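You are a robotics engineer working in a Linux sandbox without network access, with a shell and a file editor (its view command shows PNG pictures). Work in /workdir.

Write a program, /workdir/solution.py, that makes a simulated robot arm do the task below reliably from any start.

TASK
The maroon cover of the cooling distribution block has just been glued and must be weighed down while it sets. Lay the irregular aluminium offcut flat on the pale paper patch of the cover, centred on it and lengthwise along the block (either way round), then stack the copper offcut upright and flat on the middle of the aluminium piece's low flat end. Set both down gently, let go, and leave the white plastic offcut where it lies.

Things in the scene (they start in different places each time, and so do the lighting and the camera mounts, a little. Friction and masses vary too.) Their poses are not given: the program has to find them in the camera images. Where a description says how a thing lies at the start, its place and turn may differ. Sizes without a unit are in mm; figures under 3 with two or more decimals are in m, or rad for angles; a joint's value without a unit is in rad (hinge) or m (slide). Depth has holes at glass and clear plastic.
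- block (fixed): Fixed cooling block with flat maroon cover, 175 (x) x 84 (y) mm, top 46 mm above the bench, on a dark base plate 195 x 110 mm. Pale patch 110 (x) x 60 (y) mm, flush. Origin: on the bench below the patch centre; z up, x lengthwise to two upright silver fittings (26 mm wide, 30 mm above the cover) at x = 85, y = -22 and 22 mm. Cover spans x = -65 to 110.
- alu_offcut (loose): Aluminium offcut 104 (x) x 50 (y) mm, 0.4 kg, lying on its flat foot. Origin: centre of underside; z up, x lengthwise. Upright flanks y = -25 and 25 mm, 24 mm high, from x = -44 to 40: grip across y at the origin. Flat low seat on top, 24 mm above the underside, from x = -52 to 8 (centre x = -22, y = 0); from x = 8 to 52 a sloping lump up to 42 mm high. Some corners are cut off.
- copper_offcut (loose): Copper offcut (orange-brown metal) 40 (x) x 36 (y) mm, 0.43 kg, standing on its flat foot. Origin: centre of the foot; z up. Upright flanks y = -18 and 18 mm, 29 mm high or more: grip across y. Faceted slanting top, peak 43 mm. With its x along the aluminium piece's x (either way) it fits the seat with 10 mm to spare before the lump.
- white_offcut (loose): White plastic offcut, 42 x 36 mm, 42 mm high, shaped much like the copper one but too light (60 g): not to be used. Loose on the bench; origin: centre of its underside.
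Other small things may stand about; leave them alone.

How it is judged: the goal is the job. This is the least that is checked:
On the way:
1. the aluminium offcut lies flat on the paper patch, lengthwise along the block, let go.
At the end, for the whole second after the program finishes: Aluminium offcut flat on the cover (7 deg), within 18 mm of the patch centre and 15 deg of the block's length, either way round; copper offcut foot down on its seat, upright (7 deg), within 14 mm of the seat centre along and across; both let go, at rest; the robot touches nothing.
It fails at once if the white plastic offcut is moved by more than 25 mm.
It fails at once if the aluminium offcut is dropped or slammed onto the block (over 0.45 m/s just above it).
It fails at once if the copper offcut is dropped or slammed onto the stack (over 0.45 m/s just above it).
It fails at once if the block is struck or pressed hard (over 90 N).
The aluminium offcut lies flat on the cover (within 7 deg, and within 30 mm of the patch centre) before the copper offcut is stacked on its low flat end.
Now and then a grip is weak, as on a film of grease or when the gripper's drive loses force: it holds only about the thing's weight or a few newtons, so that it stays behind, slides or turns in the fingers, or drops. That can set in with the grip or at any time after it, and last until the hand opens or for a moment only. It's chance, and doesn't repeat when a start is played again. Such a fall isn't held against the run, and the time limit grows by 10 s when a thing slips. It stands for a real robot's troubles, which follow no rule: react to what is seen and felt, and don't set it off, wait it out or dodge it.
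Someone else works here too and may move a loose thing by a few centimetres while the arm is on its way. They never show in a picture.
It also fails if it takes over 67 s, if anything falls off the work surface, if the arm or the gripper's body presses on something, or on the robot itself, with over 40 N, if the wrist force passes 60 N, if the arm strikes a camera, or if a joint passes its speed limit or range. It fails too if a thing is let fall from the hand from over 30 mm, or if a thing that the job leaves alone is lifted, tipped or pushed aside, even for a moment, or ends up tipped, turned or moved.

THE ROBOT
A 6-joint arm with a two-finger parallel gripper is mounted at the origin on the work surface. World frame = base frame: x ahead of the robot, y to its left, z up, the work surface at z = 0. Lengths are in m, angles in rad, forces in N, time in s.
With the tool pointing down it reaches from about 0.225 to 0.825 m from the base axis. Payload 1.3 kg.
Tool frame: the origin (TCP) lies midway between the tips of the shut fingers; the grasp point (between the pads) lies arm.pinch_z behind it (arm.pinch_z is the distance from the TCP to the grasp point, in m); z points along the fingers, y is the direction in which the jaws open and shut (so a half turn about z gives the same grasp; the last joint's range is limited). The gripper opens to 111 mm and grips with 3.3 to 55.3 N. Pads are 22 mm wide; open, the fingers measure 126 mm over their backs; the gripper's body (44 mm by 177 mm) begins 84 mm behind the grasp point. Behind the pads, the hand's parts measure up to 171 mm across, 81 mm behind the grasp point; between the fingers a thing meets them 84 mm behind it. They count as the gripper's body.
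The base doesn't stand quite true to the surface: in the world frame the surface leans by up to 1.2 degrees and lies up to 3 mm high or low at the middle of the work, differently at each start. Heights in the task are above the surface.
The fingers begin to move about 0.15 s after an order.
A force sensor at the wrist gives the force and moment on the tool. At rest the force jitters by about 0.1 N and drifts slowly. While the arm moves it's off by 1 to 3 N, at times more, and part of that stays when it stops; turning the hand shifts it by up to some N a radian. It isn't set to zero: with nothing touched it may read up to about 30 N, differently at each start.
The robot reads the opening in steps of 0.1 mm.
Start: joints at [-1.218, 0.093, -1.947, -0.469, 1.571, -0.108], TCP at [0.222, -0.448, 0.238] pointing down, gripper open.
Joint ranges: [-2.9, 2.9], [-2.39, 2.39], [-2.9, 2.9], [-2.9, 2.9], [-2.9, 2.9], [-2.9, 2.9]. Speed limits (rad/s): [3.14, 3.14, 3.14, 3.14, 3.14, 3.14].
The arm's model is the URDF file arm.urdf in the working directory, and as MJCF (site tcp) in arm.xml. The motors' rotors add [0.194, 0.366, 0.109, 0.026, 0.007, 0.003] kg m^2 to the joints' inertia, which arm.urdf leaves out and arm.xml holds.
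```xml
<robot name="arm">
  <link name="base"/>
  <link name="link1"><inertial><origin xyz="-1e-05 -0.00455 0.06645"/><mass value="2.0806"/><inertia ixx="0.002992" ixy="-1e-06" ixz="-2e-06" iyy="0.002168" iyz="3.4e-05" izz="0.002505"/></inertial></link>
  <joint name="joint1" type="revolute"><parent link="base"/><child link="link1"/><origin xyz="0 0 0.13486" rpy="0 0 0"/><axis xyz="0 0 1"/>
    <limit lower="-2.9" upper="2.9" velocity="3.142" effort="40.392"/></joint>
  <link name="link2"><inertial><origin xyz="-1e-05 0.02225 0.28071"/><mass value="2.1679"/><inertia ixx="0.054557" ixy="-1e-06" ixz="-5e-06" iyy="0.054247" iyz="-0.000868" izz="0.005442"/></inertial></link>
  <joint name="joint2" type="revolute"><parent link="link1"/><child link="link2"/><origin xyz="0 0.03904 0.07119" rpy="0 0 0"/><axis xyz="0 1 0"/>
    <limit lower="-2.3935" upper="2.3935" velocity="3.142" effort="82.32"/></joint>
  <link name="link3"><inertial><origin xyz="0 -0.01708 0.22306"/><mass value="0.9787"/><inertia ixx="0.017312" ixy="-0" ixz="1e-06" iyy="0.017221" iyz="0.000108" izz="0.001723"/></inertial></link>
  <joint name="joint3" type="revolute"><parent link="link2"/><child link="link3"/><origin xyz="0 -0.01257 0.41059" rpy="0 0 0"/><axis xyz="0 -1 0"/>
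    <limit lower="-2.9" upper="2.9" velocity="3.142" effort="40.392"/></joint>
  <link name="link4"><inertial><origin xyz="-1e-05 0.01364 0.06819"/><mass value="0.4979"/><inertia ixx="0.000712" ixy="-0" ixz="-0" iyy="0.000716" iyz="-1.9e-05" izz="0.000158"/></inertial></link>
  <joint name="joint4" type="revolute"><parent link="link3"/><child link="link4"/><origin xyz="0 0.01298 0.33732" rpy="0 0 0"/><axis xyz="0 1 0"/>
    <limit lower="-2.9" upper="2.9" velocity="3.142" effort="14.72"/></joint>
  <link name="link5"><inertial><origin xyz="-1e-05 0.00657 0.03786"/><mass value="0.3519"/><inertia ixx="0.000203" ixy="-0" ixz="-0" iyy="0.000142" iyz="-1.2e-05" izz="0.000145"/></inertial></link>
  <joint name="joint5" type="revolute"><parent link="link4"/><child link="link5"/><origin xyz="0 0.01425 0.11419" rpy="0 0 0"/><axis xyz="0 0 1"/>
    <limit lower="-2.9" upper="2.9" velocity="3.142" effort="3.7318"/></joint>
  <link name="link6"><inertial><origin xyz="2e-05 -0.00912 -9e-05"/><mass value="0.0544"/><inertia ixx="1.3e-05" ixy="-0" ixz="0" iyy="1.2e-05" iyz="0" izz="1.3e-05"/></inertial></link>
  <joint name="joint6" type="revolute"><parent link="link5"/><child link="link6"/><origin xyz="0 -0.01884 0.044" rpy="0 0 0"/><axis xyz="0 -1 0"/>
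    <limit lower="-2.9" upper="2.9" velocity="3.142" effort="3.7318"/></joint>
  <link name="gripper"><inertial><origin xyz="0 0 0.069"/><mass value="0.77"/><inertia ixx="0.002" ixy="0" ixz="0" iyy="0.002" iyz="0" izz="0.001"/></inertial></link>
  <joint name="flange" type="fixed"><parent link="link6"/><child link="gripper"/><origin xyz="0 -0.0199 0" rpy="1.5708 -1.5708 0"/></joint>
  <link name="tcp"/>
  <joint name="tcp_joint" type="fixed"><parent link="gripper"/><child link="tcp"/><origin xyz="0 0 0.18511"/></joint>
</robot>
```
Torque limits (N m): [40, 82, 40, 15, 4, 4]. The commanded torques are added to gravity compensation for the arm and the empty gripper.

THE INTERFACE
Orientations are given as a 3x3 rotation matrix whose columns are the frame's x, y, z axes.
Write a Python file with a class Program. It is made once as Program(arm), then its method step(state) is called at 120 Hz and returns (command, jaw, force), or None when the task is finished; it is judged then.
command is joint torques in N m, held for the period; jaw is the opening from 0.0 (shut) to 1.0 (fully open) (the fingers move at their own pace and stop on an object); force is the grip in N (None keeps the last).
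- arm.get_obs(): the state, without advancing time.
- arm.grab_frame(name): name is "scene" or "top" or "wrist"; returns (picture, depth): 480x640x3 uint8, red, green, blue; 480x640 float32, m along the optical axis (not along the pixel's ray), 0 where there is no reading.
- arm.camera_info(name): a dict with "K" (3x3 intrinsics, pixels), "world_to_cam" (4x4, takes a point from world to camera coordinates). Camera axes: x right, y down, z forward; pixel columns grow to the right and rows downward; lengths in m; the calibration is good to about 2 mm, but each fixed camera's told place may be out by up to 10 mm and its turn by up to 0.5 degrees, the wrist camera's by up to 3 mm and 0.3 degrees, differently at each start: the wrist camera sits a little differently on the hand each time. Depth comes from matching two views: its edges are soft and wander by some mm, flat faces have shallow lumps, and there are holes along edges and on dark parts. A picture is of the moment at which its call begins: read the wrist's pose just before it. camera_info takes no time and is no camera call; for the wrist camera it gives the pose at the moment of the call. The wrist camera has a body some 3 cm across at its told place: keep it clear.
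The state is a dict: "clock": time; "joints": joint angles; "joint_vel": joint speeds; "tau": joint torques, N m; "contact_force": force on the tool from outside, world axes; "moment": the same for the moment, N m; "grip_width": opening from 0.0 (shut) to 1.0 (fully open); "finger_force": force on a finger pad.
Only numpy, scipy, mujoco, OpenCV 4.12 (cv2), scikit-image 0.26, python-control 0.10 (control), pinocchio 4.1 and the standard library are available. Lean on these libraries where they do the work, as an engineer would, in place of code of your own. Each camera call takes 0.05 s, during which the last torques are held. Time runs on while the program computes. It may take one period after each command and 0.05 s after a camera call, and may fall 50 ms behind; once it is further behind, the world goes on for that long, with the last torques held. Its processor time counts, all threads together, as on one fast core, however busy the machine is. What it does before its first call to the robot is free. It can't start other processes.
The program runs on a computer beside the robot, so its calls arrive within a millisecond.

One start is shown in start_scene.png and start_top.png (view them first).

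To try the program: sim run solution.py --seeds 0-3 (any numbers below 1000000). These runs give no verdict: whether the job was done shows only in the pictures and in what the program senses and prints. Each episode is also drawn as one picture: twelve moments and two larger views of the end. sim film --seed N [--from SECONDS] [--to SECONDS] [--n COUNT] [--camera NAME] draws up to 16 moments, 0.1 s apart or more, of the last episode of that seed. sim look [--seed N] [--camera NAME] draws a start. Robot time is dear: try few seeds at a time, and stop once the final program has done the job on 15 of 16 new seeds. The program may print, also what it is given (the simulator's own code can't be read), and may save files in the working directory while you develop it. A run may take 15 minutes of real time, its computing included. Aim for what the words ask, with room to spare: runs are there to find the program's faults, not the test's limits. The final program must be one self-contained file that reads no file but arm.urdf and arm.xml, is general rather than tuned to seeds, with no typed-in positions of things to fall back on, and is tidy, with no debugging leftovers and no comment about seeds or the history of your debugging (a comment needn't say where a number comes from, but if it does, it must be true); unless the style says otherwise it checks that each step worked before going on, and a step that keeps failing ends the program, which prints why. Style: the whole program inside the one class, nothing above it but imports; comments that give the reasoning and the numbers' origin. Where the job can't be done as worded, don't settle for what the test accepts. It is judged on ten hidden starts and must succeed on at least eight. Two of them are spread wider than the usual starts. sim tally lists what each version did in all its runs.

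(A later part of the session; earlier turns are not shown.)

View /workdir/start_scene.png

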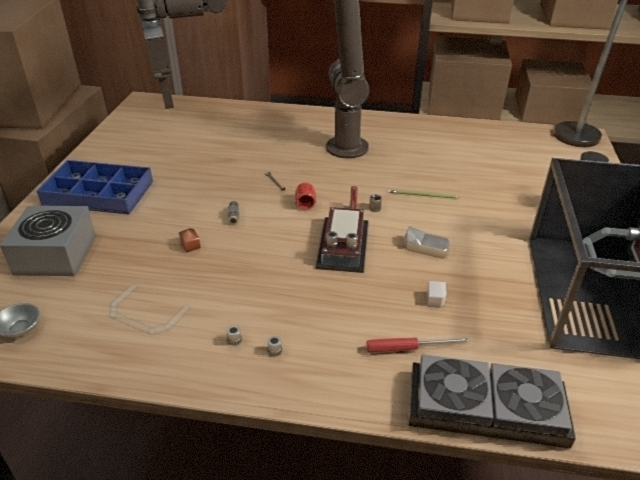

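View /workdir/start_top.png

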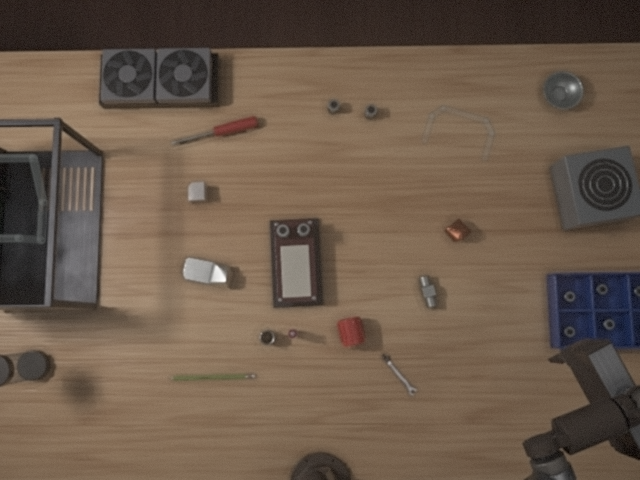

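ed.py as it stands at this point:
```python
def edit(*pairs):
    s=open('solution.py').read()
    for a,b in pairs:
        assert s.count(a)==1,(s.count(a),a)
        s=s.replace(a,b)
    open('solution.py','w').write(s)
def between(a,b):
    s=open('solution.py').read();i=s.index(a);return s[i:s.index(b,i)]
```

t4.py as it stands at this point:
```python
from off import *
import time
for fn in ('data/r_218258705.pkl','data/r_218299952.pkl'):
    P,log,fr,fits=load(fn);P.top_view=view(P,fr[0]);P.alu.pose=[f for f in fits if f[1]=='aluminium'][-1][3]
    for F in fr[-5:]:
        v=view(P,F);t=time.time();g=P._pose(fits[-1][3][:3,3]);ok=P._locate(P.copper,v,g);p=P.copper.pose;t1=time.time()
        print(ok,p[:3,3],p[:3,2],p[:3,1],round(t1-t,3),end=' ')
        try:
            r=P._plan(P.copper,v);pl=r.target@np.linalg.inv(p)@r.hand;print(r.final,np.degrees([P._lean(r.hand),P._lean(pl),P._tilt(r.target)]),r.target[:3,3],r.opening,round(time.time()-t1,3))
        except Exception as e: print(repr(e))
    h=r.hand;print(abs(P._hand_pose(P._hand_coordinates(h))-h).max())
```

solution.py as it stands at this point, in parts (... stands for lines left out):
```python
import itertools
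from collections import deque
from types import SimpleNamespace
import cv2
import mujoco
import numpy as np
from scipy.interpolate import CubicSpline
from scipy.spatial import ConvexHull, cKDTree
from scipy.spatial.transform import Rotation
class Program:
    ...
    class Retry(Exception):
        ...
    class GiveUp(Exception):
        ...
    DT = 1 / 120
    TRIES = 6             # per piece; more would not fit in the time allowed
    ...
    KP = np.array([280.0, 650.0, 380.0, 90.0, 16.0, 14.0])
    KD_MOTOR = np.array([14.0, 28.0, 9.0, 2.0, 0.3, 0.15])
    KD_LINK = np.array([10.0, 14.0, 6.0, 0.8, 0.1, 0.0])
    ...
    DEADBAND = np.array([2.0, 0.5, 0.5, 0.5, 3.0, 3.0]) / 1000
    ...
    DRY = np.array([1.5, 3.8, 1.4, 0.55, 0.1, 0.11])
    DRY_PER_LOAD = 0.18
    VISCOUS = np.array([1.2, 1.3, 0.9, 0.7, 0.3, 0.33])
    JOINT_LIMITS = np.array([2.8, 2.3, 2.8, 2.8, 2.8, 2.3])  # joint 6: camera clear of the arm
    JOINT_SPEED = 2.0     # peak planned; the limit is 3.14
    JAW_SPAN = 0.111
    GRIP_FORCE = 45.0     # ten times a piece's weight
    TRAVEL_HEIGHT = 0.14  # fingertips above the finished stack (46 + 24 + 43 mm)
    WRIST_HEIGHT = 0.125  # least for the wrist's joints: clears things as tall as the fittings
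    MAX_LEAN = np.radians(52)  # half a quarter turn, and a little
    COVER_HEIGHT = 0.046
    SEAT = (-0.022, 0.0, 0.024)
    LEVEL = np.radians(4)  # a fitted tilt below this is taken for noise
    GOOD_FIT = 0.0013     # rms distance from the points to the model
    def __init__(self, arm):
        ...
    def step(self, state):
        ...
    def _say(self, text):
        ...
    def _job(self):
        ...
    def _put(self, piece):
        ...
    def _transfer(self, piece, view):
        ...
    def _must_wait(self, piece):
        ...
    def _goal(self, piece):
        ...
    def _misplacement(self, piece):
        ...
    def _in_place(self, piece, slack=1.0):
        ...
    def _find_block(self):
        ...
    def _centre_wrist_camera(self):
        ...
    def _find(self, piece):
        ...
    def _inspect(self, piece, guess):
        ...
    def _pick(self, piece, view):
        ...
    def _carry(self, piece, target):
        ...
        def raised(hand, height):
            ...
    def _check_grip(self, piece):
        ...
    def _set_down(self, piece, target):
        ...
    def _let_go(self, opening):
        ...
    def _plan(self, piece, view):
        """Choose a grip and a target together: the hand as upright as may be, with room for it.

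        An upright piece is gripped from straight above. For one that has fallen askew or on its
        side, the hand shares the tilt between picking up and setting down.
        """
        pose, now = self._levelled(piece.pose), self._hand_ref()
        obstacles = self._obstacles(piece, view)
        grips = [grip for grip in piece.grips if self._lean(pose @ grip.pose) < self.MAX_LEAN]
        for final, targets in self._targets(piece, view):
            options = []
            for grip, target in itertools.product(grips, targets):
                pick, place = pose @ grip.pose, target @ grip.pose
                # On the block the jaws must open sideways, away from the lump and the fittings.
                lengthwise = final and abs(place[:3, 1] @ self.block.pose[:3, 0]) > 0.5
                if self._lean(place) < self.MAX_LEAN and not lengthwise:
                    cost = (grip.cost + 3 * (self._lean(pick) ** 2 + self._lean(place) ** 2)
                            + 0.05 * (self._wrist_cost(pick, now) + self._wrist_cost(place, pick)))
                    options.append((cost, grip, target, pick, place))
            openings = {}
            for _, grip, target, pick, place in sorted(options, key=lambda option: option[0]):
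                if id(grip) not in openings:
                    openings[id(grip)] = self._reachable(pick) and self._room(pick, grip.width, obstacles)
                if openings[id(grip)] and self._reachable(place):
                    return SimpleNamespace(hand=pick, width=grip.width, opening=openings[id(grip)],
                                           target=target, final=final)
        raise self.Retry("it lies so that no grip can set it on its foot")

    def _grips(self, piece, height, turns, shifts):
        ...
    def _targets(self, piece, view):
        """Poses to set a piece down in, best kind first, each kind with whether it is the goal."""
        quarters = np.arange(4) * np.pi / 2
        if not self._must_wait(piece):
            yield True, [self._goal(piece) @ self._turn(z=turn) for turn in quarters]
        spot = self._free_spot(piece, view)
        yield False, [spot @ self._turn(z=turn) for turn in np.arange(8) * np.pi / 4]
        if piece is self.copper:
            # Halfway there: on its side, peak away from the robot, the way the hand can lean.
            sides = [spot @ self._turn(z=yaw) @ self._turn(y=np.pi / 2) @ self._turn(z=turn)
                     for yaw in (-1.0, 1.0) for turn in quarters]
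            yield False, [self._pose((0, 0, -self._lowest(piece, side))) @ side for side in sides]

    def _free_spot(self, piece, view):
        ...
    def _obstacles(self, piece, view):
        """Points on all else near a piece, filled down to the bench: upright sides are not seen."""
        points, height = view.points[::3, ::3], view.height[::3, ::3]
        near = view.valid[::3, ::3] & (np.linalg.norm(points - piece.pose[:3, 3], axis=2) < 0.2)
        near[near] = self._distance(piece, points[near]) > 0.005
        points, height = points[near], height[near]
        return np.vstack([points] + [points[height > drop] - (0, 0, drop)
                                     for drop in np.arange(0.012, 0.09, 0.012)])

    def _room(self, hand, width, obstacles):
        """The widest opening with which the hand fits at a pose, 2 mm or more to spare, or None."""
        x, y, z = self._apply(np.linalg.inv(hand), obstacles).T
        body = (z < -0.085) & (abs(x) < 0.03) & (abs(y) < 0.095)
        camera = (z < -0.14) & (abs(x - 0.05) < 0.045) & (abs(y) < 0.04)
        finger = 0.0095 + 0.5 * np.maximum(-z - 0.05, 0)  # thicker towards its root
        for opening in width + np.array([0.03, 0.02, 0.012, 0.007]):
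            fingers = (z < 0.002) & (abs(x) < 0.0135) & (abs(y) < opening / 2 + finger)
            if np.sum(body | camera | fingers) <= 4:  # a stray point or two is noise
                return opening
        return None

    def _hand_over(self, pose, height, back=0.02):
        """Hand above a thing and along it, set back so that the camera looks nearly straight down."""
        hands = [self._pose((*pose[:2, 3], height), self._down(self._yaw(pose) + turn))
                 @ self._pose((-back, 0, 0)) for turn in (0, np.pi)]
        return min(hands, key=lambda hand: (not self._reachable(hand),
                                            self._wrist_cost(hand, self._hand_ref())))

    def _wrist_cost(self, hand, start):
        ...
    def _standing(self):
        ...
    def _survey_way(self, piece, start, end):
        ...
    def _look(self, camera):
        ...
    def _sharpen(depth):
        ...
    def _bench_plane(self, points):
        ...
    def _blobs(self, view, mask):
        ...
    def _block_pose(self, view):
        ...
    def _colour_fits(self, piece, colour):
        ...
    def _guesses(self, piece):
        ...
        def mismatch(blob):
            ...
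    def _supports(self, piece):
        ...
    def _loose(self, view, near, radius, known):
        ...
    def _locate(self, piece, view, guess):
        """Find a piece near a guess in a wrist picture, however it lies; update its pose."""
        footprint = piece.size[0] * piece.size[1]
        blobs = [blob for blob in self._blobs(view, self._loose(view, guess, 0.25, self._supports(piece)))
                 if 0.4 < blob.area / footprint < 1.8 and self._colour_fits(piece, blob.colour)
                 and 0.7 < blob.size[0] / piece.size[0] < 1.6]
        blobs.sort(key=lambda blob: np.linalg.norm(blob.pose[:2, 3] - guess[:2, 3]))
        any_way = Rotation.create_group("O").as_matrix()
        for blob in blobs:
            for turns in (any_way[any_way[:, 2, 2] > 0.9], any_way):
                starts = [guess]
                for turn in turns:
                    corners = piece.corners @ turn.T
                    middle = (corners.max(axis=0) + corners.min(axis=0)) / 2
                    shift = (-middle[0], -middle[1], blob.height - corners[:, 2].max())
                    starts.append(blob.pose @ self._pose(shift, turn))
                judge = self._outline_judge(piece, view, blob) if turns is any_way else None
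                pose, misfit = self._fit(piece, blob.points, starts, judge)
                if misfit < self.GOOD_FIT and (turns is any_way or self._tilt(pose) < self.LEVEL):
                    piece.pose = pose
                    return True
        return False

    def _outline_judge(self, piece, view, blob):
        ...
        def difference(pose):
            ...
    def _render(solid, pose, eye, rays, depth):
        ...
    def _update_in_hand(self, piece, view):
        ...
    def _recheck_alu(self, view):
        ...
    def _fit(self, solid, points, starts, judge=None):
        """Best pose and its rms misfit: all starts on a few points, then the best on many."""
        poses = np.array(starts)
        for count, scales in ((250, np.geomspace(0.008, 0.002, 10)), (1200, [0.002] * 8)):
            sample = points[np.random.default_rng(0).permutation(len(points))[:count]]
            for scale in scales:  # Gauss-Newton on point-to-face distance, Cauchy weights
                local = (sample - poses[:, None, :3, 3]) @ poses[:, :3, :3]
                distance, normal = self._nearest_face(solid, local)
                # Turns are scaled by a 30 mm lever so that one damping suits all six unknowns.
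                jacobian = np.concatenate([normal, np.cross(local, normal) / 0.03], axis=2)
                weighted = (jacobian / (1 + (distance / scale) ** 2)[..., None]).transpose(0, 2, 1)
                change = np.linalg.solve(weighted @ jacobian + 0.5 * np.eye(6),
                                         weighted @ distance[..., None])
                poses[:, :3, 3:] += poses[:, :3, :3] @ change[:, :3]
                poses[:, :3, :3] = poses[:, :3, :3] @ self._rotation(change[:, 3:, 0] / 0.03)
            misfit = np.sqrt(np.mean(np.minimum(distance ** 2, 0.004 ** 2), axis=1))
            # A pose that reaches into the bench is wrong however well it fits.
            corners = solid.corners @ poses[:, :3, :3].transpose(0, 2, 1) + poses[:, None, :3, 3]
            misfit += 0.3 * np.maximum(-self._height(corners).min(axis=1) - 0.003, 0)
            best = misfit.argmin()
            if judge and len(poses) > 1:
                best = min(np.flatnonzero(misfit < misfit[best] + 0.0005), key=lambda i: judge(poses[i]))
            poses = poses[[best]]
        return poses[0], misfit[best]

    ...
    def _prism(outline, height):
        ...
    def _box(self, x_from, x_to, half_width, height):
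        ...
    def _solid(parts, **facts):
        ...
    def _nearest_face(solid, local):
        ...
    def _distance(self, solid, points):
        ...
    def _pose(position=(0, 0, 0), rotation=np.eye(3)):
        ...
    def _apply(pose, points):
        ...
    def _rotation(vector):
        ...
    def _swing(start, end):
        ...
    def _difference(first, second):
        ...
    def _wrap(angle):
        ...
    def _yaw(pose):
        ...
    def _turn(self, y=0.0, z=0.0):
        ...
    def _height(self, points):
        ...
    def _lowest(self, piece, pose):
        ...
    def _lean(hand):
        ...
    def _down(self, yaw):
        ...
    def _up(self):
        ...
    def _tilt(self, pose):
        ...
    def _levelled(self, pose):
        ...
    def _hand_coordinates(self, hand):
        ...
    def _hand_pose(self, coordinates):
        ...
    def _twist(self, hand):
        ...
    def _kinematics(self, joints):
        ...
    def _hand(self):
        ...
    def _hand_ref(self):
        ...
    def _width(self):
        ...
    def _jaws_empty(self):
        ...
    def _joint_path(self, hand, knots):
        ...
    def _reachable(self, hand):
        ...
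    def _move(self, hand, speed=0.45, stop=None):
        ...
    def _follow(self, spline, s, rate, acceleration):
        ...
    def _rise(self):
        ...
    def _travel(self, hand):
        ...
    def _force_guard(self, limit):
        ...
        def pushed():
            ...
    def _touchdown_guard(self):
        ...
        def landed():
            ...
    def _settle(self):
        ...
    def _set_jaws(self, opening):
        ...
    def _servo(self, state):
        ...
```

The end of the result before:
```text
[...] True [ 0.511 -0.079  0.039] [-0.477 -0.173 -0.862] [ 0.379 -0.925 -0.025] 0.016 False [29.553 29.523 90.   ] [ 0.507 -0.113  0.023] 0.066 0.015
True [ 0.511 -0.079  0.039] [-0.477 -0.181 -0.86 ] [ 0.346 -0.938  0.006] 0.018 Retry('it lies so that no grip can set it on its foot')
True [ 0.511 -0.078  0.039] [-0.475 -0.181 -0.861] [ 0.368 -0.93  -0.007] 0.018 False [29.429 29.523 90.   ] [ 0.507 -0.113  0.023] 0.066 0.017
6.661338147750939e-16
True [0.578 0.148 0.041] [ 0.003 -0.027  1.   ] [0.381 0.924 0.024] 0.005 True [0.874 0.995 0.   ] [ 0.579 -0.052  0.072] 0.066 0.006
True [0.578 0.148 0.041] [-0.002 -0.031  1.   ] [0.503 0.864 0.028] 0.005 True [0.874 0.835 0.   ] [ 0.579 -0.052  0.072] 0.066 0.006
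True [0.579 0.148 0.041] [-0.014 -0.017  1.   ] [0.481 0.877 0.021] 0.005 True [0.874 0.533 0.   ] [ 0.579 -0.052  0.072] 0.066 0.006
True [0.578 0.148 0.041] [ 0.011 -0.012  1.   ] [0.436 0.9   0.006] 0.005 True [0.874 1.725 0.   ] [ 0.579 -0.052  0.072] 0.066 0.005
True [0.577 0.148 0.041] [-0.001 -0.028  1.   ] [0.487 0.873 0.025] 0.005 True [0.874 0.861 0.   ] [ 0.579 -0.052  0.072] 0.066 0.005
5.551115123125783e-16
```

```bash
cd /workdir; cat > e5.py <<'E'
from ed import *
edit(
("starts = [guess]\n","starts = [guess] if turns is any_way else []\n"),
("""            misfit = np.sqrt(np.mean(np.minimum(distance ** 2, 0.004 ** 2), axis=1))
""","""            # Points cannot have come from a face that looks down: count them as misses.
            distance[np.einsum("hpk,hk->hp", normal, poses[:, 2, :3]) < -0.8] = np.inf
            misfit = np.sqrt(np.mean(np.minimum(distance ** 2, 0.004 ** 2), axis=1))
"""),
("# Halfway there: on its side, peak away from the robot, the way the hand can lean.","# Halfway there: on its side and across the arm, where the hand can lean both ways."),
("(-1.0, 1.0) for turn","(-1.5, 1.5) for turn"),
("""                if openings[id(grip)] and self._reachable(place):
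""","""                if (openings[id(grip)] and self._reachable(place)
                        and (final or self._room(place, grip.width + 0.024, obstacles))):
"""),
("piece.pose[:3, 3], axis=2) < 0.2)","piece.pose[:3, 3], axis=2) < 0.25)"),
("""                    cost = (grip.cost + 3""","""                    camera_low = max(-pick[2, 0], -place[2, 0], 0)
                    cost = (grip.cost + camera_low + 3"""),
)
E
python3 e5.py; OMP_NUM_THREADS=1 python3 t4.py
```

```text
True [ 0.512 -0.078  0.038] [-0.481 -0.177 -0.859] [ 0.353 -0.935 -0.006] 0.019 False [29.162 29.95  90.   ] [ 0.507 -0.113  0.023] 0.066 0.017
True [ 0.511 -0.078  0.038] [-0.473 -0.185 -0.861] [ 0.354 -0.935  0.006] 0.018 False [29.483 29.95  90.   ] [ 0.507 -0.113  0.023] 0.066 0.017
True [ 0.511 -0.079  0.039] [-0.477 -0.173 -0.862] [ 0.379 -0.925 -0.025] 0.016 False [29.553 29.95  90.   ] [ 0.507 -0.113  0.023] 0.066 0.016
True [ 0.511 -0.079  0.039] [-0.477 -0.181 -0.86 ] [ 0.346 -0.938  0.006] 0.016 Retry('it lies so that no grip can set it on its foot')
True [ 0.511 -0.078  0.039] [-0.475 -0.181 -0.861] [ 0.368 -0.93  -0.007] 0.017 False [29.429 29.95  90.   ] [ 0.507 -0.113  0.023] 0.066 0.016
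6.661338147750939e-16
True [0.563 0.152 0.023] [ 0.913 -0.408 -0.003] [-0.003 -0.015  1.   ] 0.02 True [45.201 45.17   0.   ] [ 0.579 -0.052  0.072] 0.07 0.005
True [0.564 0.155 0.023] [ 0.84  -0.543 -0.004] [-0.008 -0.019  1.   ] 0.019 True [45.251 45.17   0.   ] [ 0.579 -0.052  0.072] 0.052000000000000005 0.005
True [0.563 0.154 0.023] [ 0.871 -0.492  0.007] [-0.012 -0.007  1.   ] 0.019 True [44.623 45.17   0.   ] [ 0.579 -0.052  0.072] 0.07 0.005
True [0.563 0.153 0.023] [ 0.881 -0.473  0.   ] [-0.002 -0.002  1.   ] 0.02 True [44.978 45.17   0.   ] [ 0.579 -0.052  0.072] 0.07 0.005
True [0.563 0.154 0.023] [ 0.867 -0.499 -0.004] [-0.004 -0.015  1.   ] 0.02 True [45.257 45.17   0.   ] [ 0.579 -0.052  0.072] 0.052000000000000005 0.005
5.551115123125783e-16
```

```bash
cd /workdir; cat > e6.py <<'E'
from ed import *
edit(
(between("                    options.append((cost, grip","        raise self.Retry(\"it lies so"),'''                    # A narrower opening gets into a tighter place, but needs a better aim.
                    options += [(cost + penalty, grip.width, grip.width + spare, target, pick, place)
                                for spare, penalty in ((0.03, 0), (0.016, 0.4), (0.008, 0.9))]
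            for _, width, opening, target, pick, place in sorted(options, key=lambda option: option[0]):
                if (self._reachable(pick) and self._has_room(pick, opening, obstacles)
                        and self._reachable(place)
                        and (final or self._has_room(place, width + 0.03, obstacles))):
                    return SimpleNamespace(hand=pick, width=width, opening=opening, target=target,
                                           final=final)
'''),
(between("    def _room(","    def _hand_over"),'''    def _has_room(self, hand, opening, obstacles):
        """Whether the open hand can come in to a pose with 2 mm or more to spare."""
        x, y, z = self._apply(np.linalg.inv(hand), obstacles).T
        body = (z < -0.085) & (abs(x) < 0.03) & (abs(y) < 0.095)
        camera = (z < -0.14) & (abs(x - 0.05) < 0.045) & (abs(y) < 0.04)
        thickness = 0.0095 + 0.5 * np.maximum(-z - 0.05, 0)  # a finger thickens towards its root
        fingers = (z < 0.002) & (abs(x) < 0.0135) & (abs(y) < opening / 2 + thickness)
        return np.sum(body | camera | fingers) <= 4  # a stray point or two is noise

'''),
)
E
python3 e6.py; cat >> t4.py <<'E'
P,log,fr,fits=load('data/r_218258705.pkl');P.top_view=view(P,fr[0]);P.alu.pose=[f for f in fits if f[1]=='aluminium'][-1][3]
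v=view(P,fr[-2]);P._locate(P.copper,v,fits[-1][3]);o=P._obstacles(P.copper,v)
pts=v.points[v.valid];h=v.height[v.valid];k=(np.linalg.norm(pts-P.copper.pose[:3,3],axis=1)<.2)&(h>.004)
f,a=Pl.subplots(1,2,figsize=(16,8));Pl.colorbar(a[0].scatter(pts[k,0],pts[k,1],c=h[k],s=5,cmap='turbo'));hh=v.height.copy();hh[~v.valid]=np.nan;a[1].imshow(hh,cmap='turbo');Pl.savefig('m.png')
for g in P.copper.grips:
    H=P.copper.pose@g.pose
    if P._lean(H)<.6 and g.width<.038: print(round(np.degrees(P._lean(H))),H[:3,2],P._reachable(H),P._has_room(H,.066,o))
E
OMP_NUM_THREADS=1 python3 t4.py
```

View /workdir/m.png

```text
True [ 0.512 -0.078  0.038] [-0.481 -0.177 -0.859] [ 0.353 -0.935 -0.006] 0.019 False [29.162 29.95  90.   ] [ 0.507 -0.113  0.023] 0.066 0.016
True [ 0.511 -0.078  0.038] [-0.473 -0.185 -0.861] [ 0.354 -0.935  0.006] 0.017 False [29.483 29.95  90.   ] [ 0.507 -0.113  0.023] 0.066 0.016
True [ 0.511 -0.079  0.039] [-0.477 -0.173 -0.862] [ 0.379 -0.925 -0.025] 0.016 False [29.553 29.95  90.   ] [ 0.507 -0.113  0.023] 0.066 0.019
True [ 0.511 -0.079  0.039] [-0.477 -0.181 -0.86 ] [ 0.346 -0.938  0.006] 0.019 Retry('it lies so that no grip can set it on its foot')
True [ 0.511 -0.078  0.039] [-0.475 -0.181 -0.861] [ 0.368 -0.93  -0.007] 0.018 False [29.429 29.95  90.   ] [ 0.507 -0.113  0.023] 0.066 0.017
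6.661338147750939e-16
True [0.563 0.152 0.023] [ 0.913 -0.408 -0.003] [-0.003 -0.015  1.   ] 0.019 True [45.201 45.17   0.   ] [ 0.579 -0.052  0.072] 0.07 0.004
True [0.564 0.155 0.023] [ 0.84  -0.543 -0.004] [-0.008 -0.019  1.   ] 0.019 True [45.251 45.17   0.   ] [ 0.579 -0.052  0.072] 0.07 0.007
True [0.563 0.154 0.023] [ 0.871 -0.492  0.007] [-0.012 -0.007  1.   ] 0.018 True [44.623 45.17   0.   ] [ 0.579 -0.052  0.072] 0.07 0.004
True [0.563 0.153 0.023] [ 0.881 -0.473  0.   ] [-0.002 -0.002  1.   ] 0.019 True [44.978 45.17   0.   ] [ 0.579 -0.052  0.072] 0.07 0.005
True [0.563 0.154 0.023] [ 0.867 -0.499 -0.004] [-0.004 -0.015  1.   ] 0.019 True [45.257 45.17   0.   ] [ 0.579 -0.052  0.072] 0.07 0.007
5.551115123125783e-16
29 [ 0.461  0.165 -0.872] False True
29 [ 0.461  0.165 -0.872] False True
14 [ 0.234  0.081 -0.969] False False
14 [ 0.234  0.081 -0.969] False False
1 [-0.009 -0.009 -1.   ] False True
1 [-0.009 -0.009 -1.   ] False True
16 [-0.251 -0.099 -0.963] False True
16 [-0.251 -0.099 -0.963] False True
31 [-0.477 -0.181 -0.86 ] False False
31 [-0.477 -0.181 -0.86 ] False True
31 [-0.477 -0.181 -0.86 ] True False
31 [-0.477 -0.181 -0.86 ] True True
16 [-0.251 -0.099 -0.963] True True
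16 [-0.251 -0.099 -0.963] True True
1 [-0.009 -0.009 -1.   ] True True
1 [-0.009 -0.009 -1.   ] True True
14 [ 0.234  0.081 -0.969] True False
14 [ 0.234  0.081 -0.969] True False
29 [ 0.461  0.165 -0.872] True False
29 [ 0.461  0.165 -0.872] True False
```

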